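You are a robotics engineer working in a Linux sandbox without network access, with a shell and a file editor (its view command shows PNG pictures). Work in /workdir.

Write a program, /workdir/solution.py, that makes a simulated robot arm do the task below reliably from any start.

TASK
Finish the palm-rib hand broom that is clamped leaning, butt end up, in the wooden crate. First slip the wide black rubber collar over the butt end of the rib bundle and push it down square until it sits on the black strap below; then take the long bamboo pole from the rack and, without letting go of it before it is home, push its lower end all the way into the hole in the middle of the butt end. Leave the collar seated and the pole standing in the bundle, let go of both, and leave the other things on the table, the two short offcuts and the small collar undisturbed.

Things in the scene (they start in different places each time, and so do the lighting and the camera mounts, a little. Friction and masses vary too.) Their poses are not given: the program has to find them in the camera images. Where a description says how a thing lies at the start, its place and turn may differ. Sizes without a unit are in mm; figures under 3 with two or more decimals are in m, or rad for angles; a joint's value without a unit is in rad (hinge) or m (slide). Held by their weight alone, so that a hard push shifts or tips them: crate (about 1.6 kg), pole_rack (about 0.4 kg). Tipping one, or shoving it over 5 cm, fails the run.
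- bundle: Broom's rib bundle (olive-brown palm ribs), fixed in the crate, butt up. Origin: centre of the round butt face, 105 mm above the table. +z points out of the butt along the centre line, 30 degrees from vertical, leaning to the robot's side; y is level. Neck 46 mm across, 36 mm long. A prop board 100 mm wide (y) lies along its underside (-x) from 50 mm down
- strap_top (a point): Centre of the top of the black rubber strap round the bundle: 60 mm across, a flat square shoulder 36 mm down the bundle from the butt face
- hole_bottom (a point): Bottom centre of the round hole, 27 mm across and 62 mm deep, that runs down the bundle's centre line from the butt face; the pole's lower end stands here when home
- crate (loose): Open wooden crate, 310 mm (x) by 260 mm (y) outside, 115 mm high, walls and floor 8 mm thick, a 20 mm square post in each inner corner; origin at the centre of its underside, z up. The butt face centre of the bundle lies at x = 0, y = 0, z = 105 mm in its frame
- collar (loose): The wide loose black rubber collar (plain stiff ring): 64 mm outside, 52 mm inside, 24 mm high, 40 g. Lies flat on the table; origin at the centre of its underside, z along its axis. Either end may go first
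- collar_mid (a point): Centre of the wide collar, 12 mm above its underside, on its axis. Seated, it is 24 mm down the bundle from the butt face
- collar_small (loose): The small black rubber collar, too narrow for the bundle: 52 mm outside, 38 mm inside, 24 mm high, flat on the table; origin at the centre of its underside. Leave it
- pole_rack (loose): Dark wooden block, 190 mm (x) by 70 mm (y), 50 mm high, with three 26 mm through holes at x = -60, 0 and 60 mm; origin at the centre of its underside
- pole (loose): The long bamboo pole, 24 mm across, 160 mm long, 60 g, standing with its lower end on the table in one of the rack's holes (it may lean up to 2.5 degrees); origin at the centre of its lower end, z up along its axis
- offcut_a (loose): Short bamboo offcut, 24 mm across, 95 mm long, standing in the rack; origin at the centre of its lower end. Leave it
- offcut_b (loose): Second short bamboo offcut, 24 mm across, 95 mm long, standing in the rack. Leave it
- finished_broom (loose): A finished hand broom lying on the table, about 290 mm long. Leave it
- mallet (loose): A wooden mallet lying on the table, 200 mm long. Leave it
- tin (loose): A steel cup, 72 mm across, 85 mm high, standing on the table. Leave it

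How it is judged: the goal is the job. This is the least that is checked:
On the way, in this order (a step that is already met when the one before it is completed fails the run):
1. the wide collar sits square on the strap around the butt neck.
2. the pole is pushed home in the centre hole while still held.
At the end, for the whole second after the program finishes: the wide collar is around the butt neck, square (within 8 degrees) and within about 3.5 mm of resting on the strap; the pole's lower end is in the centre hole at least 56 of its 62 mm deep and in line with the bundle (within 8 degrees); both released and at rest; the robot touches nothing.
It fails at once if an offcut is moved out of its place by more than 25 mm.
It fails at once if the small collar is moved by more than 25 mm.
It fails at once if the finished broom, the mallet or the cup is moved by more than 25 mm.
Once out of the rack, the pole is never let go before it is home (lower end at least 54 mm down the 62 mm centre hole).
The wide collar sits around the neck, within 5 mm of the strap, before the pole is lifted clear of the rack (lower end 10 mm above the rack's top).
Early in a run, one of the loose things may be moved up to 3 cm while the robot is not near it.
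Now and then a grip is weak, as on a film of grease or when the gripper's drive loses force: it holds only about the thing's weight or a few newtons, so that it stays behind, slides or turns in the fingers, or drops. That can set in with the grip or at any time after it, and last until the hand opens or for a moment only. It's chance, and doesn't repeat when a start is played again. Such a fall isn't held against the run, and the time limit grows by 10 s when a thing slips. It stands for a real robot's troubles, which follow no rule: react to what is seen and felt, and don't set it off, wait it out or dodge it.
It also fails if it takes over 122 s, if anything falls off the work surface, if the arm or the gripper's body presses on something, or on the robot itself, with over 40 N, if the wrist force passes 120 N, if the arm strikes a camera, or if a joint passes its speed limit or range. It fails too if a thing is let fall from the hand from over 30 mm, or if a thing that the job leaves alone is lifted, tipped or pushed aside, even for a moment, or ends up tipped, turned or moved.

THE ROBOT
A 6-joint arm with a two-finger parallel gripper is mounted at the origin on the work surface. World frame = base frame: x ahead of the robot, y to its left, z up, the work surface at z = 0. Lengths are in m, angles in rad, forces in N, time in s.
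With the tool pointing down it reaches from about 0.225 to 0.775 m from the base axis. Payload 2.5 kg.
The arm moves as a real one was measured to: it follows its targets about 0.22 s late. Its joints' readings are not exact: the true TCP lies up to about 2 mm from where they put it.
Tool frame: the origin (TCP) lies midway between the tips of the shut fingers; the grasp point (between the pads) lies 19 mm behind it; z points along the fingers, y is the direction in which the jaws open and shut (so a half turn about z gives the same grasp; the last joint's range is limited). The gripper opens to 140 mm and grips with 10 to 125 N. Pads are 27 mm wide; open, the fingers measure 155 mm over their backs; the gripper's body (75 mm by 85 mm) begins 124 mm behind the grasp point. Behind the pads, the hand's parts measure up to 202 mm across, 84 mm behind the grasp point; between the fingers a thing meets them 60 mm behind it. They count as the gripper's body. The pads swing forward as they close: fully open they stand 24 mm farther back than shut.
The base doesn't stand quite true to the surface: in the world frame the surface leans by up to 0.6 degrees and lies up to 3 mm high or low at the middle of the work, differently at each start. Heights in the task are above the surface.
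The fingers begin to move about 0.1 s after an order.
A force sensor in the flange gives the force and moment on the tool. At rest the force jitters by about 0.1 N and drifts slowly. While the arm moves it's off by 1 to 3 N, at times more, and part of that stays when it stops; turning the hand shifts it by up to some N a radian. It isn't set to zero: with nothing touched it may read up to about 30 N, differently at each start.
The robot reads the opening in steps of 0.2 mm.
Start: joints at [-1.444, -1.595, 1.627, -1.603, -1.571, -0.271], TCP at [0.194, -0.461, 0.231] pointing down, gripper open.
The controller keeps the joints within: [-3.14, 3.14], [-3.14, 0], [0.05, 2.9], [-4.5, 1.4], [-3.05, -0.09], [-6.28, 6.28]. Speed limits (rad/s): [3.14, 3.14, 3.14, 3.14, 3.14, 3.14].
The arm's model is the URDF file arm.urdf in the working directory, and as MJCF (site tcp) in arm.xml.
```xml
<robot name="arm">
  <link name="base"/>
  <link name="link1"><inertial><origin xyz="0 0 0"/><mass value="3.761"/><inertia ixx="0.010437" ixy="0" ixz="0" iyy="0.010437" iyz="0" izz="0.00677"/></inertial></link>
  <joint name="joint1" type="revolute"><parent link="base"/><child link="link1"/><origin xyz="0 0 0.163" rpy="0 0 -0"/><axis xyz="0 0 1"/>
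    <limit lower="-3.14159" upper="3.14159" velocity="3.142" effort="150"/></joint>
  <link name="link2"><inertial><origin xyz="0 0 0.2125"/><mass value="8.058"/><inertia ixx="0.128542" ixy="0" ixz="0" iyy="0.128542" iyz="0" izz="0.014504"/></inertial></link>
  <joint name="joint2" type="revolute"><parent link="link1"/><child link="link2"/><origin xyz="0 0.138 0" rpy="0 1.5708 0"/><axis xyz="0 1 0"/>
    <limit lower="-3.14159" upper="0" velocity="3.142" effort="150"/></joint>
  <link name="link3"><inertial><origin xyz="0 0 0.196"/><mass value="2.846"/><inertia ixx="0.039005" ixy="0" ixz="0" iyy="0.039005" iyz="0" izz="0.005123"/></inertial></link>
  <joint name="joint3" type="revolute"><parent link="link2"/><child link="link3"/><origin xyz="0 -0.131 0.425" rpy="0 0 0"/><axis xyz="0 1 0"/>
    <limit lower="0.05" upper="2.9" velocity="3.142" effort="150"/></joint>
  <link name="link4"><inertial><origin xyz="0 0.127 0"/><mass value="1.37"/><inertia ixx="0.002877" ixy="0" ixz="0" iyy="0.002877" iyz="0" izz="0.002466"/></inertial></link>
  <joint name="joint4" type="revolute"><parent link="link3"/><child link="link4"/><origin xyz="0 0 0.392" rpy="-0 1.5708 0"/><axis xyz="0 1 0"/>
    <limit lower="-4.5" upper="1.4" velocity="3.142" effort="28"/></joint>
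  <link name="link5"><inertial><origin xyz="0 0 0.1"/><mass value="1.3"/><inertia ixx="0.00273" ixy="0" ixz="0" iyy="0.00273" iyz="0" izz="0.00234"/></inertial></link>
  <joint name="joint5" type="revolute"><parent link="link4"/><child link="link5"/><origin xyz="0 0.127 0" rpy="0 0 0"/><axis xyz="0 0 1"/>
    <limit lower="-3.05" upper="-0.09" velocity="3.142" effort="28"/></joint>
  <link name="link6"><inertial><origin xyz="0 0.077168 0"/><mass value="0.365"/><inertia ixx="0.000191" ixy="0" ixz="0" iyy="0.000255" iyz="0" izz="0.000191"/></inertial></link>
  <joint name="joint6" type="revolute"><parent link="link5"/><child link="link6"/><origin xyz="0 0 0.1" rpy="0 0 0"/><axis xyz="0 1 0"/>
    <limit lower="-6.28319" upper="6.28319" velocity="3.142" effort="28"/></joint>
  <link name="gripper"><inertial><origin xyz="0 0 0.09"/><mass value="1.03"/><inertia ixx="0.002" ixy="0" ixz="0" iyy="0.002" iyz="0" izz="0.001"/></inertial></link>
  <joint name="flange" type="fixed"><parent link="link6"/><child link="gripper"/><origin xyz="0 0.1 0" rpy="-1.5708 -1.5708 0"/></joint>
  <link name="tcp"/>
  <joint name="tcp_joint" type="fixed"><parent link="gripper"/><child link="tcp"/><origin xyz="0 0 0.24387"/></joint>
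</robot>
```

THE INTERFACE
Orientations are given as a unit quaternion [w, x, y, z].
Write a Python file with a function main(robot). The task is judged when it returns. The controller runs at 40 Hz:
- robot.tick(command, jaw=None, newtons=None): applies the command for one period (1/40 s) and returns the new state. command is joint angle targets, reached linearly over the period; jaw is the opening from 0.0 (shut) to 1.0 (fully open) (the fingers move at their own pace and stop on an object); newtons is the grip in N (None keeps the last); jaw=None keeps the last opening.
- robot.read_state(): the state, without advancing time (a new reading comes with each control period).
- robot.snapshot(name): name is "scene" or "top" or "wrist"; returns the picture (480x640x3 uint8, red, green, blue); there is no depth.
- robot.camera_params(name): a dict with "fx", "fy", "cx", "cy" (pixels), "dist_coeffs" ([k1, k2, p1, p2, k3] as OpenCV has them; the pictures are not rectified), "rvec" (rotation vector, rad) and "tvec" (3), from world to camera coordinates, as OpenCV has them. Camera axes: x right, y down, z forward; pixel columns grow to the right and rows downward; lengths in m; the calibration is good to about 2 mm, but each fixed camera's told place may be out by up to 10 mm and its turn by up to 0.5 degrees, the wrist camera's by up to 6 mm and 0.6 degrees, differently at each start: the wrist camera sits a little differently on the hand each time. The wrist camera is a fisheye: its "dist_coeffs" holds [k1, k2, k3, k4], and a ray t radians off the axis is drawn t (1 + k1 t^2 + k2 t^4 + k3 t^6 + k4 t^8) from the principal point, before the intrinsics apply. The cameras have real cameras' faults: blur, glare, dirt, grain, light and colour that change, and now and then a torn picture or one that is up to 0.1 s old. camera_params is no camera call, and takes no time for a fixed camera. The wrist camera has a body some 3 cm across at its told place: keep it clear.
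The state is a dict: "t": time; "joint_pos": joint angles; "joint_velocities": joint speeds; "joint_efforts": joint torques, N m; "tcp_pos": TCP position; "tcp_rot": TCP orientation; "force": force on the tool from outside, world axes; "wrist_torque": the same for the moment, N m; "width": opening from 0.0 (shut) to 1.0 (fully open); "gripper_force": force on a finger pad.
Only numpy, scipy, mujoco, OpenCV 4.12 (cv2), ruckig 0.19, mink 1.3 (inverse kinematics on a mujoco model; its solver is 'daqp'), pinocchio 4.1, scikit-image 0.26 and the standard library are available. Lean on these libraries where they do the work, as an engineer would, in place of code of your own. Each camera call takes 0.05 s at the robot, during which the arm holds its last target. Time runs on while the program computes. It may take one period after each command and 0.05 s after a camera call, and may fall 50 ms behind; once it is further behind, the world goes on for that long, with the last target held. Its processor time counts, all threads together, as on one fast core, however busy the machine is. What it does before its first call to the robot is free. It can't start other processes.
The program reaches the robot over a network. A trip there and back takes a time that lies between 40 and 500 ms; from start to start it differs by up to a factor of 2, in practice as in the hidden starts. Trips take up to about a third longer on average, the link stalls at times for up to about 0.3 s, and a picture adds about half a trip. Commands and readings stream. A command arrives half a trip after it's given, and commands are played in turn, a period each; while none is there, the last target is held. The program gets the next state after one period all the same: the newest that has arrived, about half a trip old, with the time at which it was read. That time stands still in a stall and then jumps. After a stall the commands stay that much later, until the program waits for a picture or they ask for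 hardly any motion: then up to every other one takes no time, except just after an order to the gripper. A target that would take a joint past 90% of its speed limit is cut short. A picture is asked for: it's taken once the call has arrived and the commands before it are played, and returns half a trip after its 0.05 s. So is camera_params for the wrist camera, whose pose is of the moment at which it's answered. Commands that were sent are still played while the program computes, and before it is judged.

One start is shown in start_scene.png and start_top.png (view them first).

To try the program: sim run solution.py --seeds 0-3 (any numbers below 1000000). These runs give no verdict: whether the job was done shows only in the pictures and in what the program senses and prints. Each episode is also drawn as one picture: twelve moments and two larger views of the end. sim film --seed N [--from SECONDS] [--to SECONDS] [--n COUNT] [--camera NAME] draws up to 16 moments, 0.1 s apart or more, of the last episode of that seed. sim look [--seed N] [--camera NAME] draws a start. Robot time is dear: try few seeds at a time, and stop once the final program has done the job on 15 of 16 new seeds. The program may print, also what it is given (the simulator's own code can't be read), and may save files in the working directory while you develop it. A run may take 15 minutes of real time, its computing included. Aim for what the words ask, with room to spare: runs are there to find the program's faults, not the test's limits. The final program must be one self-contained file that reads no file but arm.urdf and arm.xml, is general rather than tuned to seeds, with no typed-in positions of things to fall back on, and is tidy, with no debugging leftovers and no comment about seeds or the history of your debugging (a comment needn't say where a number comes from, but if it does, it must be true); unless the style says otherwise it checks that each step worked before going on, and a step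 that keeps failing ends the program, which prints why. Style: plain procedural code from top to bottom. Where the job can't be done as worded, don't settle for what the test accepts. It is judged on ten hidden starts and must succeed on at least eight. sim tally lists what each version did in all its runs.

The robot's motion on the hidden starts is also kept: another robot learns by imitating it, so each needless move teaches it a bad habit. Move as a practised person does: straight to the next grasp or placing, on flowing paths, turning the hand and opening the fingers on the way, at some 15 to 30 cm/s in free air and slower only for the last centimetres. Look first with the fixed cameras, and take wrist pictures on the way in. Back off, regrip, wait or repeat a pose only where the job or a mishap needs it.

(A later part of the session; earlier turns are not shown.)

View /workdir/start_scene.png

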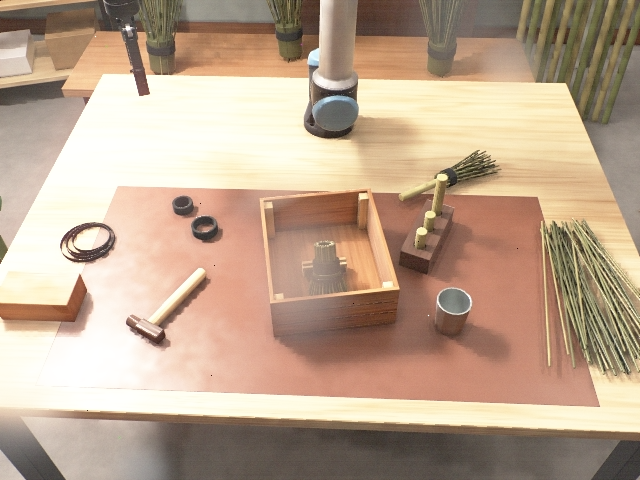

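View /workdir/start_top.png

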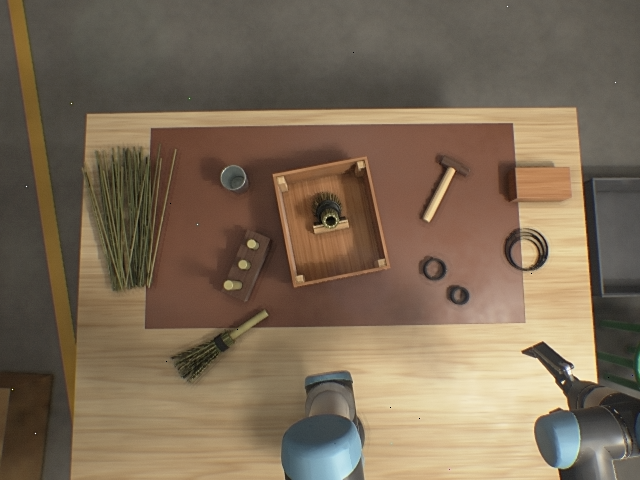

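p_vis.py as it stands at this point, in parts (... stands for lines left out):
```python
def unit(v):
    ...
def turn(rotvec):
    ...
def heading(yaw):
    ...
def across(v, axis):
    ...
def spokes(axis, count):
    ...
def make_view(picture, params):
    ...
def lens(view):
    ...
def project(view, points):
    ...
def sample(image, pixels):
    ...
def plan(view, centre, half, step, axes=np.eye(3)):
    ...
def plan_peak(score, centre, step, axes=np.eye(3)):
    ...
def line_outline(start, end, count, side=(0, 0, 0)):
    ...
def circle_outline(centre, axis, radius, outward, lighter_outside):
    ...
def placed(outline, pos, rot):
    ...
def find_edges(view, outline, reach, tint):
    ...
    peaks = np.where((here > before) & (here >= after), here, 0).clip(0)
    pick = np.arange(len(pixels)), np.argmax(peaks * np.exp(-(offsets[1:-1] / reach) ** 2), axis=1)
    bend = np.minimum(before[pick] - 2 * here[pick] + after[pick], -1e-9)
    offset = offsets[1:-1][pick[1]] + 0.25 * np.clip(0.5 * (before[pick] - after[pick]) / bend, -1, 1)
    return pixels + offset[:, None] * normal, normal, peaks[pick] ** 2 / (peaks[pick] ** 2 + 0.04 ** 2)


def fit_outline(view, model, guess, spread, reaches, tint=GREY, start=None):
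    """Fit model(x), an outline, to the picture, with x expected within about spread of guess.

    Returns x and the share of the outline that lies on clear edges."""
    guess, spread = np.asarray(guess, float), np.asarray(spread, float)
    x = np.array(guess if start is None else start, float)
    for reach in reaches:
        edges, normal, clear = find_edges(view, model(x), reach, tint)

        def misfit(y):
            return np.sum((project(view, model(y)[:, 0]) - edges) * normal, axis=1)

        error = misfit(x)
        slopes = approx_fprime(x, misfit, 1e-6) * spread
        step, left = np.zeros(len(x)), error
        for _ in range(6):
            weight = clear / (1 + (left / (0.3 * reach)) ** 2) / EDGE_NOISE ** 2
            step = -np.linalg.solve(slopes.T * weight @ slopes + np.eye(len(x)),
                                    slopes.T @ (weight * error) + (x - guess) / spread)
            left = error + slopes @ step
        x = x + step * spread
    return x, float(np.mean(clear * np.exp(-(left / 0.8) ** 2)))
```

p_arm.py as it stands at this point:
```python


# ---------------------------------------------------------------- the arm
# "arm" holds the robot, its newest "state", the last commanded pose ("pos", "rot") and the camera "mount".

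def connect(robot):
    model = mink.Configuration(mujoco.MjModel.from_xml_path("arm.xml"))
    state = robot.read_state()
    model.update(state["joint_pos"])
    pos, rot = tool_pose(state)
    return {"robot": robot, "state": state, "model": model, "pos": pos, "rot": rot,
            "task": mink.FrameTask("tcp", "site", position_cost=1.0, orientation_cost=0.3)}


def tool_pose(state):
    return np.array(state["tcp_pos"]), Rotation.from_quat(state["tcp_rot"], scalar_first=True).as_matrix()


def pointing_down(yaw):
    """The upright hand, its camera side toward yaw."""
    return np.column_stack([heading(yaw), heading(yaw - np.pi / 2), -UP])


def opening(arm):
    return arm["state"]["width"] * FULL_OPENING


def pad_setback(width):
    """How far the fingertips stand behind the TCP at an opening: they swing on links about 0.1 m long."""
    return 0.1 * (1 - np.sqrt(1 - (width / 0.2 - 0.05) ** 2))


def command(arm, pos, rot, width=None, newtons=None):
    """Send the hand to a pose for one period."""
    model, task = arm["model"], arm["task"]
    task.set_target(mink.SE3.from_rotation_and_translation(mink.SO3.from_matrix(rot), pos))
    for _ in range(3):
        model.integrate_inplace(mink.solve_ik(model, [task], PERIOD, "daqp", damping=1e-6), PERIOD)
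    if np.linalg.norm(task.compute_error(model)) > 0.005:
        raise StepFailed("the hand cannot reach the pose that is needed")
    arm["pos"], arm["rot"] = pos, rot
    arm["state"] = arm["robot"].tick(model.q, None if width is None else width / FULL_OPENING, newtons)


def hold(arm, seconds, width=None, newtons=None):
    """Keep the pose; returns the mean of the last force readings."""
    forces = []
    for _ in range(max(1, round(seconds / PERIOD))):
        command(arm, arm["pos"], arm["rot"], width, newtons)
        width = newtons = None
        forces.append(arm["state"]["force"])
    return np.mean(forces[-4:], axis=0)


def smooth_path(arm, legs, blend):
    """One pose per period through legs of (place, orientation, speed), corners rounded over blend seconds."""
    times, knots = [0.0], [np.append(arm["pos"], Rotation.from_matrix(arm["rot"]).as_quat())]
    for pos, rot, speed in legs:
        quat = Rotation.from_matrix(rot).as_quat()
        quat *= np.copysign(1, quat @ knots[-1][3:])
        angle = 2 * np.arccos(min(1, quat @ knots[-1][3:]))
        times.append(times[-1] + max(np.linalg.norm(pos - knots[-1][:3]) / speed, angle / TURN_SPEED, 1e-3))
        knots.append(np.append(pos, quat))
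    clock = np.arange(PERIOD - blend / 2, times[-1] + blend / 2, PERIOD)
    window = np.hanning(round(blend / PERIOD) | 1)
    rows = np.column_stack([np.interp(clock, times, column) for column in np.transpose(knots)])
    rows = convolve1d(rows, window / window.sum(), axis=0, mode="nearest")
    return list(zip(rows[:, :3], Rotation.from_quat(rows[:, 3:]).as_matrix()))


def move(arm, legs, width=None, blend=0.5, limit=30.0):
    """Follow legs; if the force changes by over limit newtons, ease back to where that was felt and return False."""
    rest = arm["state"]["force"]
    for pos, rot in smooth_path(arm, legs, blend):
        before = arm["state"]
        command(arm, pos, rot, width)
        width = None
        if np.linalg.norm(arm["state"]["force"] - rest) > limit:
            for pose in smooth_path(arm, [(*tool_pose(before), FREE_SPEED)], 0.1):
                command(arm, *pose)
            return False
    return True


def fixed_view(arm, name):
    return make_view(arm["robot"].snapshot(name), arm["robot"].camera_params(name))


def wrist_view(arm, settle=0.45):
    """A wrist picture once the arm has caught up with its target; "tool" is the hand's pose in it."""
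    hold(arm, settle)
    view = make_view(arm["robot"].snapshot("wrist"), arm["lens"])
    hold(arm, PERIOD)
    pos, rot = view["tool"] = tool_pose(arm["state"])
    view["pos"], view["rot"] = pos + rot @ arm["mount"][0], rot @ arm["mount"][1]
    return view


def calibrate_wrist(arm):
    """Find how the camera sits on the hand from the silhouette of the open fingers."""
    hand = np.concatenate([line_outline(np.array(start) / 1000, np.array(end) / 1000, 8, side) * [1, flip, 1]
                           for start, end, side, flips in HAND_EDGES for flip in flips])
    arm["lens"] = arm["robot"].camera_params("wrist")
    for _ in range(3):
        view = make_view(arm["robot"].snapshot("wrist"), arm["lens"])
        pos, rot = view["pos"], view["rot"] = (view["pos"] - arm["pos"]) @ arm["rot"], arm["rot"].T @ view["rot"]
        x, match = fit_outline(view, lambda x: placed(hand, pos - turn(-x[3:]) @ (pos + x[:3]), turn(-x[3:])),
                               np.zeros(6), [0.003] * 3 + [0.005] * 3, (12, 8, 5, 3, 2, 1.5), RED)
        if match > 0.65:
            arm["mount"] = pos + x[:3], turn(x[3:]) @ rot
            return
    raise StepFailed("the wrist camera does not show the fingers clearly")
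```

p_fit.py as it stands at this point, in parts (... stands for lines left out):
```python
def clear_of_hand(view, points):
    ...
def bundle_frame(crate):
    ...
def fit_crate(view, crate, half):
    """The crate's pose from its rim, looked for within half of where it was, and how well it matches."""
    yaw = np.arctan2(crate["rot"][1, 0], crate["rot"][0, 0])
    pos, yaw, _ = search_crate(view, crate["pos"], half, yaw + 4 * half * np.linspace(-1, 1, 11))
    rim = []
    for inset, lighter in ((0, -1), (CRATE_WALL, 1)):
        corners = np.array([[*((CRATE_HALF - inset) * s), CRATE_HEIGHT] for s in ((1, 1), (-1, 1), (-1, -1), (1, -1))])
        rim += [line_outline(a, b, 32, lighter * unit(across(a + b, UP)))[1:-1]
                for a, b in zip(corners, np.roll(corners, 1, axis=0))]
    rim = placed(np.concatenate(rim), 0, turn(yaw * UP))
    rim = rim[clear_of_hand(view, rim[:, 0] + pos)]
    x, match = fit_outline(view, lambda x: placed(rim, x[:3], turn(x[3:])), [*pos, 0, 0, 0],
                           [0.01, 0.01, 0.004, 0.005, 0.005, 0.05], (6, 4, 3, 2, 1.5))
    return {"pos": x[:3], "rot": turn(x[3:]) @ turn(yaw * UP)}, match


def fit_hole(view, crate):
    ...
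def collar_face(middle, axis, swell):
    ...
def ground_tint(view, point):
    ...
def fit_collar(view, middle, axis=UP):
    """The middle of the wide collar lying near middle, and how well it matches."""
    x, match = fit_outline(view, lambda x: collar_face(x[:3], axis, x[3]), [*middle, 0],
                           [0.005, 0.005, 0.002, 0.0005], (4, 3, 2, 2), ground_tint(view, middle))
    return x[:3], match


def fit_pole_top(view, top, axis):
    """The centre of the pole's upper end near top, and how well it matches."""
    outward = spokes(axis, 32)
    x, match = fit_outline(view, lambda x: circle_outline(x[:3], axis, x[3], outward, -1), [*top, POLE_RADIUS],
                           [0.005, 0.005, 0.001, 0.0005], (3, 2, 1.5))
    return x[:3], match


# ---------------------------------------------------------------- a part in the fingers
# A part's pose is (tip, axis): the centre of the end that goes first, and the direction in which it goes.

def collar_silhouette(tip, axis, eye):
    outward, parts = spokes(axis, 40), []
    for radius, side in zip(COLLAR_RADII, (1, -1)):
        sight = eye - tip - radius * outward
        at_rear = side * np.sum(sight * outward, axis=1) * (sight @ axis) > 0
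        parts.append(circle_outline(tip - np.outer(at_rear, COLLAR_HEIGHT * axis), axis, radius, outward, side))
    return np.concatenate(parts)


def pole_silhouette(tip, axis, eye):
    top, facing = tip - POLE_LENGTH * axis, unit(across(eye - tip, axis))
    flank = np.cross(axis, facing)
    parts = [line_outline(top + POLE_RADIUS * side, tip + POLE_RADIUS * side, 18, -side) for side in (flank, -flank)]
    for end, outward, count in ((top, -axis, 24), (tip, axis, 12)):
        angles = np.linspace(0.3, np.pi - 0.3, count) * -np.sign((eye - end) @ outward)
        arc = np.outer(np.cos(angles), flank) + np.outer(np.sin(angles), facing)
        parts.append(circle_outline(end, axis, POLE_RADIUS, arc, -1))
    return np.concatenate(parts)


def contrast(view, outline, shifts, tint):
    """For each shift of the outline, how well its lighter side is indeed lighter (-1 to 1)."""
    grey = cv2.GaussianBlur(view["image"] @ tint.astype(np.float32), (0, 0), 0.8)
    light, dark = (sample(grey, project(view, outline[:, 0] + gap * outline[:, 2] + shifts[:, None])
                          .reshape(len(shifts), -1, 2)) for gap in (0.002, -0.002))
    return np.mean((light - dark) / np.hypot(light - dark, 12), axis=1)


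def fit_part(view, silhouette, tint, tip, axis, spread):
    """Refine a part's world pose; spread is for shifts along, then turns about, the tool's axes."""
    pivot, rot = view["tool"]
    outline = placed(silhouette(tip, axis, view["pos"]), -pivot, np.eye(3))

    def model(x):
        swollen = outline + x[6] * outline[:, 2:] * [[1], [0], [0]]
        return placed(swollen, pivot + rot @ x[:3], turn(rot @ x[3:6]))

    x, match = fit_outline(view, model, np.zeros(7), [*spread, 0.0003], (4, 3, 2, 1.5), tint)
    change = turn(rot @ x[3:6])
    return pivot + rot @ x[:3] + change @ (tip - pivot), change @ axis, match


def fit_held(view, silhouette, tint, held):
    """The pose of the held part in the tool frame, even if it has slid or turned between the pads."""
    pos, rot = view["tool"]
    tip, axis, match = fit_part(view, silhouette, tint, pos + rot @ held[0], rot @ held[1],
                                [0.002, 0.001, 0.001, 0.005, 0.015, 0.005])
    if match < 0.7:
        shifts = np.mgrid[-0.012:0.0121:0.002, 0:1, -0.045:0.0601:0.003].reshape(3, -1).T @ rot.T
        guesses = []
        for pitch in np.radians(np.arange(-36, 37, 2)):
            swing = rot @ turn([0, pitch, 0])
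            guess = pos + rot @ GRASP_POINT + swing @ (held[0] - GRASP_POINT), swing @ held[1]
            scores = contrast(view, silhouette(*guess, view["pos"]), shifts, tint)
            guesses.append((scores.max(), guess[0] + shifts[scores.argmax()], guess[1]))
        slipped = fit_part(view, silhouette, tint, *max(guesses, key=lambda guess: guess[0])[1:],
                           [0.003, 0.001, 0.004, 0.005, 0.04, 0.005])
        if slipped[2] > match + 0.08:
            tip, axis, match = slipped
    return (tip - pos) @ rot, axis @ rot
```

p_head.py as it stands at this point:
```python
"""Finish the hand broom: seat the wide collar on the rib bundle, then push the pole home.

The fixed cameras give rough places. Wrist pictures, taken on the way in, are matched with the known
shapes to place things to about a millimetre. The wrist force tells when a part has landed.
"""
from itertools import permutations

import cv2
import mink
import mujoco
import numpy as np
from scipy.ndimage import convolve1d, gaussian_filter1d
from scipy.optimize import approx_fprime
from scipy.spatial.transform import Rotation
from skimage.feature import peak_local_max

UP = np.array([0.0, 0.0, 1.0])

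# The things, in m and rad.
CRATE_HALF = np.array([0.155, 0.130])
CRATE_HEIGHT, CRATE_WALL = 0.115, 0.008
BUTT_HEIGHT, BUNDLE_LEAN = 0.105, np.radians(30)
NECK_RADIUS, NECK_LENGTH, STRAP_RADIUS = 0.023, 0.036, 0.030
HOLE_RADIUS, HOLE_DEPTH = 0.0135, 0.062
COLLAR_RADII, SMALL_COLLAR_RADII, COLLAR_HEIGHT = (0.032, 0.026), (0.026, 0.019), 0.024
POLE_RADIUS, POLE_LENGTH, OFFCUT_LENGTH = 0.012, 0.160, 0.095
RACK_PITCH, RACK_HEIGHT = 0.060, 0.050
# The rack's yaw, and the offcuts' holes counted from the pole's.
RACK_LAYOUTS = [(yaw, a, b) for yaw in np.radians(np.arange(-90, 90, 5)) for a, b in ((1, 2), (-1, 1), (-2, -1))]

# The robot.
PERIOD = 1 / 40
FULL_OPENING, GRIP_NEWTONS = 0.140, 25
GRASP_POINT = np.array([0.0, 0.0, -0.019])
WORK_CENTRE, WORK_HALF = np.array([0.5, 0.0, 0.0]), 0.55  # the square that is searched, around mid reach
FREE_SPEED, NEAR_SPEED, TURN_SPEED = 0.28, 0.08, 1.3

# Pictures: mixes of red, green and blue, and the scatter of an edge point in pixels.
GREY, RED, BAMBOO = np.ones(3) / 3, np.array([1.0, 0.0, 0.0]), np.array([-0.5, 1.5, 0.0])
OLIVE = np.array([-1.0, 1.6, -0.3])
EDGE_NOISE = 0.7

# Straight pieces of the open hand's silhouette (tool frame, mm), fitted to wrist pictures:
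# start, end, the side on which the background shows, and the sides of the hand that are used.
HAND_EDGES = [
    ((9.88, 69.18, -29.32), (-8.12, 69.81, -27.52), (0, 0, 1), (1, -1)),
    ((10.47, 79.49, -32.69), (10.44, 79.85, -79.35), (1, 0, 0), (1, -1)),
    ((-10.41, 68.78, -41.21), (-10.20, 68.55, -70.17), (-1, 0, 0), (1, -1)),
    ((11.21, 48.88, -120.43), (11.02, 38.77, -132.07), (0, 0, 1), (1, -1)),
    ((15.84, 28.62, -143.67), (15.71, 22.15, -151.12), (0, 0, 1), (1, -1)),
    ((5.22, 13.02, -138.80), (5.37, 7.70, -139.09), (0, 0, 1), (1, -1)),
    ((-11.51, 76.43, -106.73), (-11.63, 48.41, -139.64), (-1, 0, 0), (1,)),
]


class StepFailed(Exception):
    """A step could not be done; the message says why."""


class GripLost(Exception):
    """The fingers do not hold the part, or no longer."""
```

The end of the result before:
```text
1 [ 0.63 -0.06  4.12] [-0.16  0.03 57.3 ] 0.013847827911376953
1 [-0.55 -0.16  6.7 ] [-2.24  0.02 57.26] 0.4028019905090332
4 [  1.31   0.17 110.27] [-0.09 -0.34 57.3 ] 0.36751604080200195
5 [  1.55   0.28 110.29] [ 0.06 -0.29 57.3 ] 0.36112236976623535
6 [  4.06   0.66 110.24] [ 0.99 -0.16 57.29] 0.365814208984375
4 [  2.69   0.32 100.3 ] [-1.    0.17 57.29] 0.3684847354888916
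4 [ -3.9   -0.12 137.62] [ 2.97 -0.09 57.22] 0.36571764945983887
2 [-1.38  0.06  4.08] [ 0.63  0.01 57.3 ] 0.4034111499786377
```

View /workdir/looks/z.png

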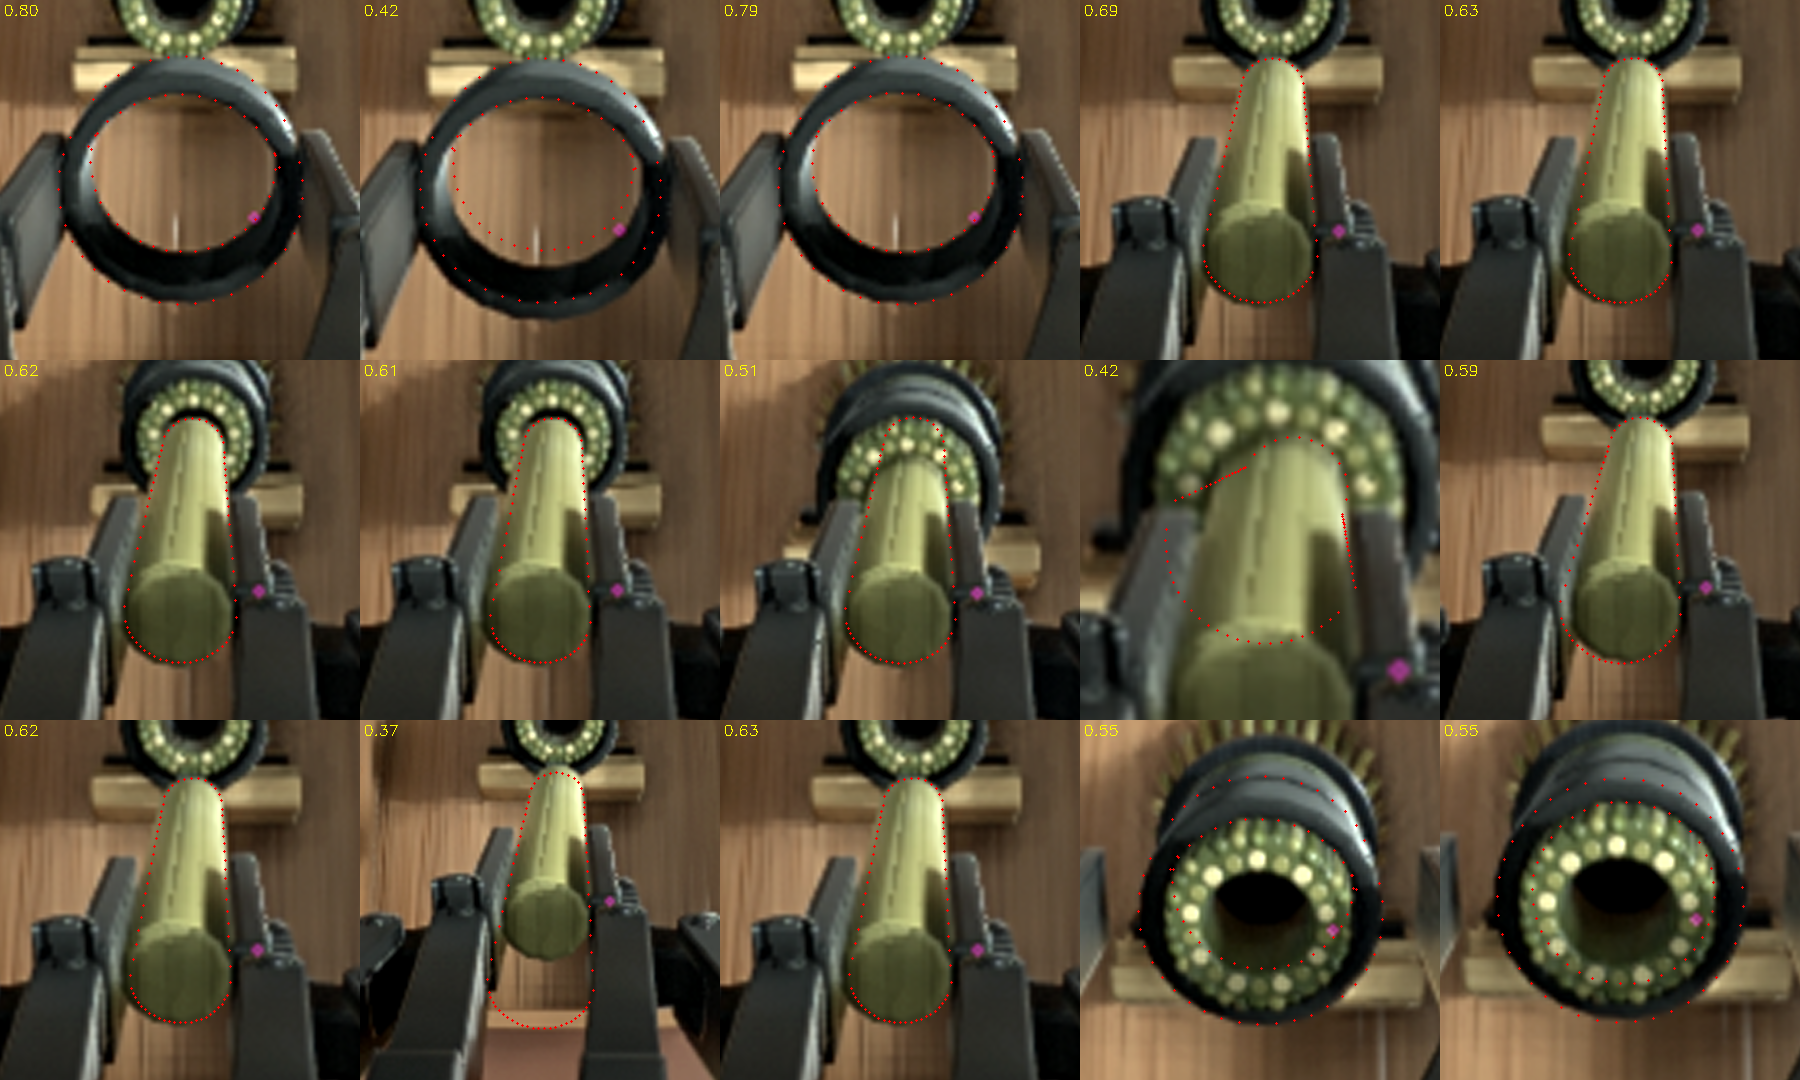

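```bash
cd /workdir; python - <<'E'
import re
s=open('p_vis.py').read()
a=s.index('def fit_outline');b=s.index('        error = misfit')
s=s[:a]+'''def fit_outline(views, model, guess, spread, reaches, tint=GREY):
    """Fit the outline model(x, view) to the pictures, with x expected within about spread of guess.

    Returns x and the share of the outline that lies on clear edges."""
    x = guess = np.asarray(guess, float)
    for reach in reaches:
        found = [find_edges(view, model(x, view), reach, tint) for view in views]
        edges, normal, clear = (np.concatenate(column) for column in zip(*found))

        def misfit(y):
            pixels = np.concatenate([project(view, model(y, view)[:, 0]) for view in views])
            return np.sum((pixels - edges) * normal, axis=1)

'''+s[b:]
open('p_vis.py','w').write(s)

s=open('p_fit.py').read()
s=s.replace("fit_outline(view, lambda x:","fit_outline([view], lambda x, _:")
s=s.replace("    rim = rim[clear_of_hand","    if \"tool\" in view:\n        rim = rim[clear_of_hand")
a=s.index('def fit_pole_top');b=s.index('# ---------------------------------------------------------------- a part in');c=s.index('def pole_silhouette')
s=s[:a]+'''def find_pole_top(view, expected):
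    """The centre of the standing pole's upper end, or None. The offcuts' ends are farther off and look smaller."""
    outward, step = spokes(UP, 32), 0.002
    spots = plan_peaks(bamboo_score(view, expected, 0.08, step), expected, step, 4)
    for spot in sorted(spots, key=lambda spot: np.linalg.norm(spot - expected)):
        x, match = fit_outline([view], lambda x, _: circle_outline(x[:3], UP, x[3], outward, -1),
                               [*spot, POLE_RADIUS], [0.005, 0.005, 0.0001, 0.003], (3, 2, 1.5), BAMBOO)
        if match > 0.55 and abs(x[3] - POLE_RADIUS) < 0.0012:
            return x[:3]
    return None


def aligned(view, crate):
    """A fixed camera's view, shifted so that it sees the crate where the crate is known to be."""
    seen, match = fit_crate(view, crate, 0.04)
    return {**view, "pos": view["pos"] + crate["pos"] - seen["pos"]} if match > 0.3 else view


'''+s[b:c]+'''def pole_silhouette(tip, axis, eye):
    top, facing = tip - POLE_LENGTH * axis, unit(across(eye - tip, axis))
    flank = np.cross(axis, facing)
    parts = [line_outline(top + POLE_RADIUS * side, tip + POLE_RADIUS * side, 16, -side) for side in (flank, -flank)]
    for end, outward in ((top, -axis), (tip, axis)):
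        angles = np.linspace(0.3, np.pi - 0.3, 14) * -np.sign((eye - end) @ outward)
        arc = np.outer(np.cos(angles), flank) + np.outer(np.sin(angles), facing)
        parts.append(circle_outline(end, axis, POLE_RADIUS, arc, -1))
        parts[-1][:, 2] = unit(parts[-1][:, 2] - outward)
    return np.concatenate(parts)


# For each part: its look, its width between the pads, and how far down the bundle its tip ends up.
COLLAR = {"name": "collar", "silhouette": collar_silhouette, "tint": RED,
          "width": 2 * COLLAR_RADII[0], "home": NECK_LENGTH}
POLE = {"name": "pole", "silhouette": pole_silhouette, "tint": OLIVE, "width": 2 * POLE_RADIUS, "home": HOLE_DEPTH}


def best_pose(views, part, poses, shifts):
    """Of all poses under all shifts, the one whose silhouette stands out best, and how well (-1 to 1)."""
    scores = np.zeros((len(poses), len(shifts)))
    for view in views:
        grey = cv2.GaussianBlur(view["image"] @ part["tint"].astype(np.float32), (0, 0), 0.8)
        for row, pose in zip(scores, poses):
            outline = part["silhouette"](*pose, view["pos"])
            light, dark = (sample(grey, project(view, outline[:, 0] + gap * outline[:, 2] + shifts[:, None])
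                                  .reshape(len(shifts), -1, 2)) for gap in (0.003, -0.003))
            row += np.mean((light - dark) / np.hypot(light - dark, 15), axis=1) / len(views)
    i, j = np.unravel_index(scores.argmax(), scores.shape)
    return (poses[i][0] + shifts[j], poses[i][1]), scores[i, j]


def fit_part(views, part, pose, pivot, axes, spread):
    """Refine a part's pose; spread is for shifts along axes, then turns about them through pivot."""
    def moved(x):
        change = turn(axes @ x[3:])
        return pivot + axes @ x[:3] + change @ (pose[0] - pivot), change @ pose[1]

    x, match = fit_outline(views, lambda x, view: part["silhouette"](*moved(x), view["pos"]) * [[1], [1], [0]],
                           np.zeros(6), spread, (3, 2, 1.5))
    return moved(x), match


def fit_held(view, part, held):
    """The held part's pose in the tool frame, or None if it is no longer about as it was gripped."""
    pos, rot = view["tool"]
    pose = pos + rot @ held[0], rot @ held[1]
    (tip, axis), match = fit_part([view], part, pose, pos + rot @ GRASP_POINT, rot,
                                  [0.0015, 0.001, 0.001, 0.005, 0.01, 0.005])
    clear = best_pose([view], part, [(tip, axis)], np.zeros((1, 3)))[1]
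    if min(match, clear) < 0.45 or np.linalg.norm(axis - pose[1]) > 0.025:
        return None
    return (tip - pos) @ rot, axis @ rot


def fit_slipped(view, scene, part, held):
    """The tool-frame pose of a part that slid or turned between the pads, seen from behind and from the side."""
    pos, rot = view["tool"]
    pivot = pos + rot @ GRASP_POINT
    swings = [rot @ turn([0, pitch, 0]) for pitch in np.radians(np.arange(-36, 37, 3))]
    along, aside = np.mgrid[-0.044:0.0601:0.004, -0.012:0.0121:0.003].reshape(2, -1, 1)
    shifts = (along * held[1] + aside * np.cross([0, 1, 0], held[1])) @ rot.T
    pose, _ = best_pose([view, scene], part, [(pivot + s @ (held[0] - GRASP_POINT), s @ held[1]) for s in swings], shifts)
    (tip, axis), _ = fit_part([view, scene], part, pose, pivot, rot, [0.003, 0.0005, 0.003, 0.005, 0.04, 0.005])
    return (tip - pos) @ rot, axis @ rot
'''
open('p_fit.py','w').write(s)

s=open('p_arm.py').read()
s=s.replace("fit_outline(view, lambda x:","fit_outline([view], lambda x, _:")
s=s.replace('''"pos": pos, "rot": rot,
''','''"pos": pos, "rot": rot, "grip": None,
''').replace('''("pos", "rot") and the camera "mount".''','''("pos", "rot"), the wrist camera's
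# "lens" and "mount", and "grip": the width of the part in the fingers, if there is one.''')
s=s.replace('''FULL_OPENING, newtons)
''','''FULL_OPENING, newtons)
    if arm["grip"] and opening(arm) < arm["grip"] - 0.010:
        arm["grip"] = None
        raise GripLost("it slipped out of the fingers")
''')
a=s.index('def move(');b=s.index('def fixed_view')
s=s[:a]+'''def feel_along(arm, legs, limit, width=None, blend=0.5, linger=0.0):
    """Follow legs, then linger. If the force changes by over limit newtons, ease back and return where it did."""
    rest = arm["state"]["force"]
    path = smooth_path(arm, legs, blend)
    for pos, rot in path + path[-1:] * round(linger / PERIOD):
        command(arm, pos, rot, width)
        width = None
        if np.linalg.norm(arm["state"]["force"] - rest) > limit:
            touch = tool_pose(arm["state"])
            for pose in smooth_path(arm, [(*touch, FREE_SPEED)], 0.1):
                command(arm, *pose)
            return touch[0]
    return None


def move(arm, legs, width=None):
    """Follow legs through free air."""
    if feel_along(arm, legs, 35.0, width) is not None:
        raise Setback("the hand ran into something")


def grip(arm, part):
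    """Shut the fingers and wait until they have stopped on the part."""
    hold(arm, PERIOD, 0.0, GRIP_NEWTONS)
    steady = 0
    for _ in range(round(2.0 / PERIOD)):
        hold(arm, PERIOD)
        steady = steady + 1 if abs(opening(arm) - part["width"]) < 0.003 else 0
        if steady >= (3 if arm["state"]["gripper_force"] > GRIP_NEWTONS / 2 else 16):
            arm["grip"] = part["width"]
            return
    raise Setback("the fingers did not close on it")


def release(arm, part):
    """Open the fingers just clear of the part."""
    arm["grip"] = None
    hold(arm, 0.2, part["width"] + FINGER_ROOM)


'''+s[b:]
a=s.index('def hold(');b=s.index('def smooth_path')
s=s[:a]+'''def hold(arm, seconds, width=None, newtons=None):
    for _ in range(round(seconds / PERIOD)):
        command(arm, arm["pos"], arm["rot"], width, newtons)
        width = newtons = None


'''+s[b:]
open('p_arm.py','w').write(s.replace('GripLost','Setback'))
s=open('p_head.py').read()
s=s.replace('GripLost','Setback').replace("The fingers do not hold the part, or no longer.","Something went wrong that a fresh try may put right.")
s=s.replace("GRASP_POINT =","FINGER_ROOM = 0.017  # how much wider than a part the fingers open\nGRASP_POINT =")
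open('p_head.py','w').write(s)
E
cat > p_job.py <<'E'


# ---------------------------------------------------------------- the job
# "world" holds what is known of the things: the "crate" pose, the middles of the "collar" and the "small"
# collar, and the "pole_top".

def survey(arm):
    """Rough places of the things, from the fixed cameras."""
    for _ in range(3):
        top, scene = fixed_view(arm, "top"), fixed_view(arm, "scene")
        pos, yaw, crate_score = search_crate(top, WORK_CENTRE, 0.35, np.radians(np.arange(-45, 46, 2.5)))
        crate = {"pos": pos, "rot": turn(yaw * UP)}
        scene = aligned(scene, crate)
        collar, small, collar_match = search_collars(top, scene, crate)
        pole_top, _, rack_score = search_rack(top, WORK_CENTRE, WORK_HALF, 0.004, scene)
        if crate_score > 0.9 and collar_match > 0.5 and rack_score > 0.4:
            return {"crate": crate, "collar": collar, "small": small, "pole_top": pole_top, "views": (top, scene)}
    raise StepFailed("the fixed cameras do not show the crate, the wide collar and the pole")


def collar_grasp_yaw(view, world, liked):
    """The hand's yaw, near liked, that keeps the fingers clear of the crate and of things beside the collar."""
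    middle, step = world["collar"], 0.002
    ground = plan(view, middle, 0.12, step)
    cells = np.insert((np.indices(ground.shape[:2]).T - len(ground) // 2) * step, 2, 0, axis=2) + middle
    at_rim = cells + (view["pos"] - cells) * (CRATE_HEIGHT - middle[2]) / (view["pos"][2] - middle[2])
    in_sight = (np.abs(crate_gap(world["crate"], at_rim)) > 0.012) & (np.linalg.norm(cells - middle, axis=2) > 0.037)
    green = np.log(cv2.GaussianBlur(ground[:, :, 1], (0, 0), 1) + 20)
    pale = cv2.morphologyEx(green, cv2.MORPH_TOPHAT, np.ones((21, 21))).clip(0, (green - np.median(green)).clip(0))
    clutter = 8 * (pale / 0.4).clip(0, 1) ** 2 + 2 * np.sum(edge_field(ground, GREY, 1.2) ** 2, axis=0)
    clutter = cv2.GaussianBlur(np.float32(clutter * in_sight), (0, 0), 0.007 / step)

    def cost(yaw):
        fingers, links = (middle + np.array([(x, side * y, 0) for x in (-half, 0, half) for y in reach for side in (1, -1)])
                          @ pointing_down(yaw).T
                          for half, reach in ((0.014, (0.035, 0.042, 0.050)), (0.020, (0.03, 0.05, 0.073))))
        small_gap = np.linalg.norm((fingers - world["small"])[:, :2], axis=1).min() - SMALL_COLLAR_RADII[0]
        return (sample(clutter, (fingers - middle)[None, :, :2] / step + len(ground) // 2).max()
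                + 8 * np.exp(-crate_gap(world["crate"], links).min() / 0.007) + 8 * np.exp(-small_gap / 0.007)
                + 0.6 * abs(yaw - liked))

    return min(np.arctan2(middle[1], middle[0]) + np.radians(np.arange(-110, 111, 3)), key=cost)


def yaw_of(rot):
    return np.arctan2(rot[1, 0], rot[0, 0])


def pick_collar(arm, world):
    """Grip the wide collar from outside. Returns its pose in the hand and the legs that lift it clear."""
    down = pointing_down(collar_grasp_yaw(world["views"][0], world, (yaw_of(arm["rot"]) + yaw_of(world["crate"]["rot"])) / 2))
    move(arm, [(across(world["collar"], UP) + 0.14 * UP - 0.045 * down[:, 0], down, FREE_SPEED)],
         COLLAR["width"] + FINGER_ROOM)
    for _ in range(3):
        view = wrist_view(arm)
        spot, score = plan_peak(collar_score(view, world["collar"], 0.06, 0.002), world["collar"], 0.002)
        middle, match = fit_collar(view, spot)
        if score > 0.45 and match > 0.3:
            break
    else:
        raise Setback("the wrist camera does not find it")
    world["collar"] = middle
    small, score = plan_peak(collar_score(view, world["small"], 0.05, 0.002, SMALL_COLLAR_RADII), world["small"], 0.002)
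    if score > 0.55 and np.linalg.norm(small - middle) > 0.05:
        world["small"] = small
    if crate_gap(world["crate"], middle) < 0.13:
        crate, match = fit_crate(view, world["crate"], 0.05)
        if match > 0.5:
            world["crate"] = crate
    down = pointing_down(collar_grasp_yaw(view, world, yaw_of(down)))
    bare = 0.008 - pad_setback(COLLAR["width"])
    grasp = middle + (bare - COLLAR_HEIGHT / 2) * UP
    move(arm, [(grasp + 0.11 * UP, down, 0.2), (grasp + 0.025 * UP, down, 0.2), (grasp, down, NEAR_SPEED)])
    hold(arm, 0.15)
    grip(arm, COLLAR)
    return (bare * UP, UP), [(grasp + 0.18 * UP, down, FREE_SPEED)]


def pick_pole(arm, world):
    """Grip the standing pole in line with the fingers. Returns its pose in the hand and the legs that lift it clear."""
    down = pointing_down(yaw_of(world["crate"]["rot"]))
    expected = across(world["pole_top"], UP) + (world["crate"]["pos"][2] + POLE_LENGTH) * UP
    move(arm, [(arm["pos"] - 0.11 * arm["rot"][:, 2], arm["rot"], FREE_SPEED),
               (expected + 0.05 * UP - 0.045 * down[:, 0], down, FREE_SPEED)])
    for _ in range(3):
        top = find_pole_top(wrist_view(arm), expected)
        if top is not None:
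            break
    else:
        raise Setback("the wrist camera does not find it")
    world["pole_top"] = top
    grasp = top - 0.058 * UP
    move(arm, [(top + 0.03 * UP, down, 0.2), (grasp, down, 0.12)], POLE["width"] + FINGER_ROOM)
    hold(arm, 0.15)
    grip(arm, POLE)
    return ((POLE_LENGTH - 0.058) * UP, UP), [(grasp + RACK_HEIGHT * UP, down, 0.15), (grasp + 0.17 * UP, down, FREE_SPEED)]


def hand_pose(crate, held, depth, aside=0.0):
    """The hand's pose that puts the held part in line with the bundle, its tip depth below the butt face."""
    butt, frame = bundle_frame(crate)
    rot = frame @ Rotation.align_vectors(UP, held[1])[0].as_matrix()
    return butt + depth * frame[:, 2] + aside * frame[:, 0] - rot @ held[0], rot


def depth_of(crate, held, pos, rot):
    butt, frame = bundle_frame(crate)
    return (pos + rot @ held[0] - butt) @ frame[:, 2]


def sight_bundle(arm, world):
    """Place the butt exactly. Returns the wrist view."""
    for _ in range(3):
        view = wrist_view(arm, 0.55)
        crate, rim_match = fit_crate(view, world["crate"], 0.05)
        crate, hole_match = fit_hole(view, crate)
        if rim_match > 0.4 and hole_match > 0.5:
            world["crate"] = crate
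            return view
    raise StepFailed("the wrist camera does not show the butt clearly")


def push(arm, crate, part, held):
    """Push the part down the bundle, slowly at the butt face and at the end. Returns the depth at which it met resistance."""
    start, home = depth_of(crate, held, arm["pos"], arm["rot"]), part["home"]
    stages = [(-0.014, 0.1), (-0.002, 0.04), (0.007, 0.018), (home - 0.004, 0.05), (home + 0.002, 0.015), (home + 0.005, 0.005)]
    legs = [(*hand_pose(crate, held, depth), speed) for depth, speed in stages if depth > min(start, home)]
    touch = feel_along(arm, legs, 9.0, blend=0.25, linger=0.7)
    return None if touch is None else depth_of(crate, held, touch, legs[-1][1])


def install(arm, world, part, held, lift):
    """Carry the held part to the bundle and push it home."""
    for _ in range(5):
        move(arm, lift + [(*hand_pose(world["crate"], held, *part["sighting"]), FREE_SPEED)])
        view = sight_bundle(arm, world)
        crate = world["crate"]
        held = fit_held(view, part, held) or fit_slipped(view, aligned(fixed_view(arm, "scene"), crate), part, held)
        for _ in range(3):
            depth = push(arm, crate, part, held)
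            if depth is not None and abs(depth - part["home"]) < 0.004:
                return
            view = wrist_view(arm)
            held = fit_slipped(view, aligned(fixed_view(arm, "scene"), crate), part, held)
            depth = depth_of(crate, held, *view["tool"])
            if depth > part["home"] - 0.004:
                return
            if depth < 0.008:
                break
        lift = [(arm["pos"] - (depth + 0.02) * bundle_frame(crate)[1][:, 2], arm["rot"], NEAR_SPEED)]
    raise StepFailed(f"the {part['name']} does not go home")


def main(robot):
    cv2.setNumThreads(1)
    arm = connect(robot)
    try:
        calibrate_wrist(arm)
        world = survey(arm)
        for part, pick in ((COLLAR, pick_collar), (POLE, pick_pole)):
            install(arm, world, part, *pick(arm, world))
            release(arm, part)
        move(arm, [(arm["pos"] - 0.10 * arm["rot"][:, 2], arm["rot"], 0.2)])
    except (StepFailed, Setback) as reason:
        print("Stopped:", reason)
E
sed -i 's/"home": NECK_LENGTH}/"home": NECK_LENGTH, "sighting": (-0.085, -0.045)}/; s/"home": HOLE_DEPTH}/"home": HOLE_DEPTH,\n        "sighting": (-0.030, -0.028)}/' p_fit.py
cat > p_log.py <<'E'

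import pickle as _pk, copy as _cp, os as _os
np.set_printoptions(precision=1,suppress=True,linewidth=200)
_L={'views':[],'calls':[],'ticks':[]};_A={}
def _f(r):
    if isinstance(r,dict):
        if 'image' in r: return 'view'
        if 'rot' in r and 'pos' in r: return f"{r['pos']*1e3}{Rotation.from_matrix(r['rot']).as_euler('xyz',degrees=True)}"
        return ' '.join(f'{k}={_f(v)}' for k,v in r.items())
    if isinstance(r,(tuple,list)): return '('+' '.join(_f(x) for x in r)+')'
    if isinstance(r,np.ndarray): return str(r*1e3) if r.size<7 else 'M'
    return '%.4f'%r if isinstance(r,(float,np.floating)) else str(r)
def _wrap(n,pr=True):
    g=globals()[n]
    def w(*a,**k):
        if n=='survey':_A['arm']=a[0]
        sv=[x['name'] if isinstance(x,dict) and 'name' in x else dict(x) if isinstance(x,dict) and 'robot' not in x else None if isinstance(x,dict) else x for x in a]
        r=g(*a,**k)
        if not pr:_L['views'].append(r)
        else:
            _L['calls'].append((n,sv,r));print('%.1f'%(_A['arm']['state']['t']),n,_f(r))
        return r
    globals()[n]=w
for _n in 'survey fit_crate fit_hole fit_collar find_pole_top fit_held fit_slipped push collar_grasp_yaw find_fallen'.split():
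    if _n in globals():_wrap(_n)
for _n in('wrist_view','fixed_view'):_wrap(_n,False)
class _R:
    def __init__(s,r):s.r=r
    def __getattr__(s,n):return getattr(s.r,n)
    def tick(s,*a,**k):
        st=s.r.tick(*a,**k);_L['ticks'].append(dict(st));return st
_main=main
def main(robot):
    try:_main(_R(robot))
    finally:_pk.dump(_L,open('data/last.pkl','wb'))
E
cat > go.sh <<'E'
cat p_head.py p_vis.py p_find.py p_fit.py p_arm.py p_job.py > solution.py; cat solution.py $EXTRA p_log.py > dev.py
for s in "$@"; do sim run dev.py --seeds $s | grep -v '^1 run'; mv data/last.pkl data/r$s$TAG.pkl; done
E
cat > x_wiggle.py <<'E'
_push=push
def push(arm,crate,part,held):
    if part is POLE:
        if feel_along(arm,[(*hand_pose(crate,held,d),s) for d,s in((-.014,.1),(-.002,.04),(.008,.018))],9,blend=.25,linger=.7) is None:
            p,R=arm['pos'],arm['rot'];f0=arm['state']['force'];D=[]
            for ax in (0,1):
                for a in np.linspace(0,2*np.pi,100):
                    command(arm,p+R[:,ax]*.003*np.sin(a),R);q,Q=tool_pose(arm['state']);D.append([*((q+Q@held[0]-p-R@held[0])@R*1e3)[:2],*((arm['state']['force']-f0)@R)[:2]])
            for a in range(30):
                command(arm,p,R);q,Q=tool_pose(arm['state']);D.append([*((q+Q@held[0]-p-R@held[0])@R*1e3)[:2],*((arm['state']['force']-f0)@R)[:2]])
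            D=np.array(D)
            from scipy.optimize import least_squares
            def res(x):
                e=D[:,:2]-x[:2];n=np.linalg.norm(e,axis=1,keepdims=True)+1e-6;return (D[:,2:]-x[4:]+x[3]*e/n*(n-x[2]).clip(0)).ravel()
            r=least_squares(res,[0,0,1.2,2,0,0]);print('WIGGLE centre,r,k',['%.2f'%v for v in r.x[:4]],r.fun.std(),abs(D).max(0))
    return _push(arm,crate,part,held)
E
EXTRA=x_wiggle.py bash go.sh 0 1 7 35
```

```text
seed 0: ran (40.53 s, 1.2 s of it while the program computed)
  peaks (forces smoothed over 0.04 s; joint_speed as a share of its limit): {'wrist_N': 25.74, 'joint_speed': 0.33}
  printed:
    0.0 fit_crate ([557.7  80.3  12.4][  0.2   0.4 -11.2] 0.7420)
    0.0 survey crate=[575.5  81.6   0. ][  0.    0.  -12.5] collar=[ 581.5 -369.5   12. ] small=[ 422.5 -288.    12. ] pole_top=[540. 440. 160.] views=(view view)
    0.0 collar_grasp_yaw -1.2293
    5.3 fit_collar ([ 580.2 -371.9    7.4] 0.6681)
    5.3 collar_grasp_yaw -1.3379
    11.5 fit_crate ([568.   61.5   4. ][ -0.1   0.  -10.5] 0.6757)
    11.5 fit_hole ([568.6  60.9   4.4][ -0.1   0.  -10.5] 0.9280)
    11.5 fit_held ([-1.2 -0.   3.2] [-15.6   0.4 999.9])
    15.6 push None
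    16.6 fit_crate ([560.5  63.3  12.6][  0.2   0.4 -11.2] 0.7456)
    16.6 fit_slipped ([-10.4   0.1   1.8] [-427.2    0.6  904.1])
    21.0 find_pole_top [527.3 436.7 164.4]
    26.9 fit_crate ([567.7  60.2   3.7][ -0.    0.1 -10.5] 0.7746)
    26.9 fit_hole ([568.   60.1   3.9][ -0.    0.1 -10.5] 0.9596)
    26.9 fit_held None
    26.9 fit_crate ([560.9  63.3  12.7][  0.2   0.4 -11.2] 0.7601)
    26.9 fit_slipped ([ -2.9   0.3 105. ] [-27.6   1.8 999.6])
    WIGGLE centre,r,k ['0.43', '-0.11', '1.47', '3.43'] 0.34046958755545453 [2.4 2.2 3.5 3.6]
    37.7 push 0.0611
seed 0 drawn, picture: /workdir/pics/film_46_0.png
seed 1: ran (38.94 s, 0.85 s of it while the program computed)
  peaks (forces smoothed over 0.04 s; joint_speed as a share of its limit): {'wrist_N': 25.52, 'joint_speed': 0.33}
  printed:
    0.0 fit_crate ([562.1 -73.3  -5.7][ 0.2  0.3 10.3] 0.6278)
    0.0 survey crate=[550.5 -56.1   0. ][ 0.  0. 10.] collar=[ 348.  -217.5   12. ] small=[ 564. -376.   12.] pole_top=[508. 260. 160.] views=(view view)
    0.0 collar_grasp_yaw 0.0872
    5.1 fit_collar ([ 348.5 -234.2    9.4] 0.7822)
    5.1 fit_crate ([553.4 -70.1  -1.6][ 0.2  0.6 11.1] 0.7421)
    5.1 collar_grasp_yaw 0.1065
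    10.4 fit_crate ([554.9 -74.5  -0.7][-0.1  0.3 11. ] 0.8480)
    10.4 fit_hole ([555.5 -74.1  -0.3][-0.1  0.3 11. ] 0.9668)
    10.4 fit_held ([-0.1  0.1  4. ] [-18.   -0.8 999.8])
    14.4 push 0.0406
    15.5 fit_crate ([563.3 -73.1  -4.8][ 0.1  0.2 10.4] 0.5223)
    15.5 fit_slipped ([-13.7  -0.2  11.3] [-509.1   -1.4  860.7])
    19.9 find_pole_top [514.4 247.5 159.7]
    25.9 fit_crate ([554.5 -75.3  -0.9][-0.1  0.1 11. ] 0.7913)
    25.9 fit_hole ([555.5 -74.8  -0.3][-0.1  0.1 11. ] 0.9854)
    25.9 fit_held ([ -1.8   0.  102.7] [-13.2  -0.2 999.9])
    WIGGLE centre,r,k ['-0.10', '-0.31', '1.56', '3.58'] 0.32981533313748296 [2.5 2.4 2.8 3.7]
    36.1 push 0.0642
seed 1 drawn, picture: /workdir/pics/film_47_1.png
seed 7: ran (38.43 s, 0.88 s of it while the program computed)
  peaks (forces smoothed over 0.04 s; joint_speed as a share of its limit): {'wrist_N': 20.16, 'joint_speed': 0.37}
  printed:
    0.0 fit_crate ([586.4 -56.1   2.8][ 0.3  0.1 -6.4] 0.8502)
    0.0 survey crate=[595.1 -60.5   0. ][ 0.  0. -5.] collar=[ 585.5 -250.5   12. ] small=[ 413.5 -292.    12. ] pole_top=[468. 232. 160.] views=(view view)
    0.0 collar_grasp_yaw -1.4340
    5.2 fit_collar ([ 588.6 -251.9    7.4] 0.7043)
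    5.2 fit_crate ([650.8 -84.4   0.6][ 0.  -0.   0.8] 0.2848)
    5.2 collar_grasp_yaw -1.4864
    10.7 fit_crate ([616.5 -54.4   1.7][ 0.   0.1 -5.8] 0.7835)
    10.7 fit_hole ([616.8 -54.4   1.9][ 0.   0.1 -5.8] 0.9651)
    10.7 fit_held ([-0.9 -0.1  3.8] [-14.    0.1 999.9])
    14.9 push 0.0404
    16.0 fit_crate ([609.4 -48.4   2.6][ 0.2  0.1 -6.4] 0.7643)
    16.0 fit_slipped ([-5.1 -0.9 -1.9] [-135.9    0.5  990.7])
    20.1 find_pole_top [467.2 237.8 161.9]
    25.6 fit_crate ([617.  -55.1   1.9][ 0.   0.  -5.8] 0.9011)
    25.6 fit_hole ([617.3 -55.    2. ][ 0.   0.  -5.8] 0.9743)
    25.6 fit_held ([  0.4   0.  101.6] [   1.6    1.3 1000. ])
    WIGGLE centre,r,k ['-0.53', '-0.20', '1.54', '3.63'] 0.28895712763458214 [2.6 2.3 3.  3.9]
    35.7 push 0.0636
seed 7 drawn, picture: /workdir/pics/film_48_7.png
seed 35: ran (37.04 s, 0.9 s of it while the program computed)
  peaks (forces smoothed over 0.04 s; joint_speed as a share of its limit): {'wrist_N': 18.32, 'joint_speed': 0.44}
  printed:
    0.0 fit_crate ([619.7  23.4   0.3][ 0.   0.2 10.1] 0.8932)
    0.0 survey crate=[619.3  37.3   0. ][ 0.  0. 10.] collar=[ 646.5 -153.5   12. ] small=[ 413.5 -364.    12. ] pole_top=[656. 288. 160.] views=(view view)
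    0.0 collar_grasp_yaw -1.1058
    5.2 fit_collar ([ 644.1 -156.6    7.4] 0.6357)
    5.2 fit_crate ([618.8  34.5   1.1][-0.   0.  11.1] 0.8573)
    5.2 collar_grasp_yaw -1.1635
    10.5 fit_crate ([602.1  54.    0.7][-0.   0.1 11. ] 0.8427)
    10.5 fit_hole ([602.4  54.4   0.9][-0.   0.1 11. ] 0.9708)
    10.5 fit_held ([-1.4 -0.1  4. ] [-14.7   0.6 999.9])
    14.5 push 0.0408
    15.4 fit_crate ([604.5  43.7   1.9][-0.   0.1 10.2] 0.8091)
    15.4 fit_slipped ([-14.4  -0.2   9.4] [-517.2    1.2  855.8])
    18.9 find_pole_top [653.8 288.8 160.9]
    24.3 fit_crate ([602.1  53.6   0.9][-0.  0. 11.] 0.8392)
    24.3 fit_hole ([602.5  53.7   1.1][-0.  0. 11.] 0.9824)
    24.3 fit_held ([ -0.7   0.4 101.9] [  -5.8    0.8 1000. ])
    WIGGLE centre,r,k ['-0.66', '0.28', '1.46', '3.34'] 0.3989771473504608 [2.6 2.3 4.4 4.2]
    34.3 push 0.0640
seed 35 drawn, picture: /workdir/pics/film_49_35.png
```

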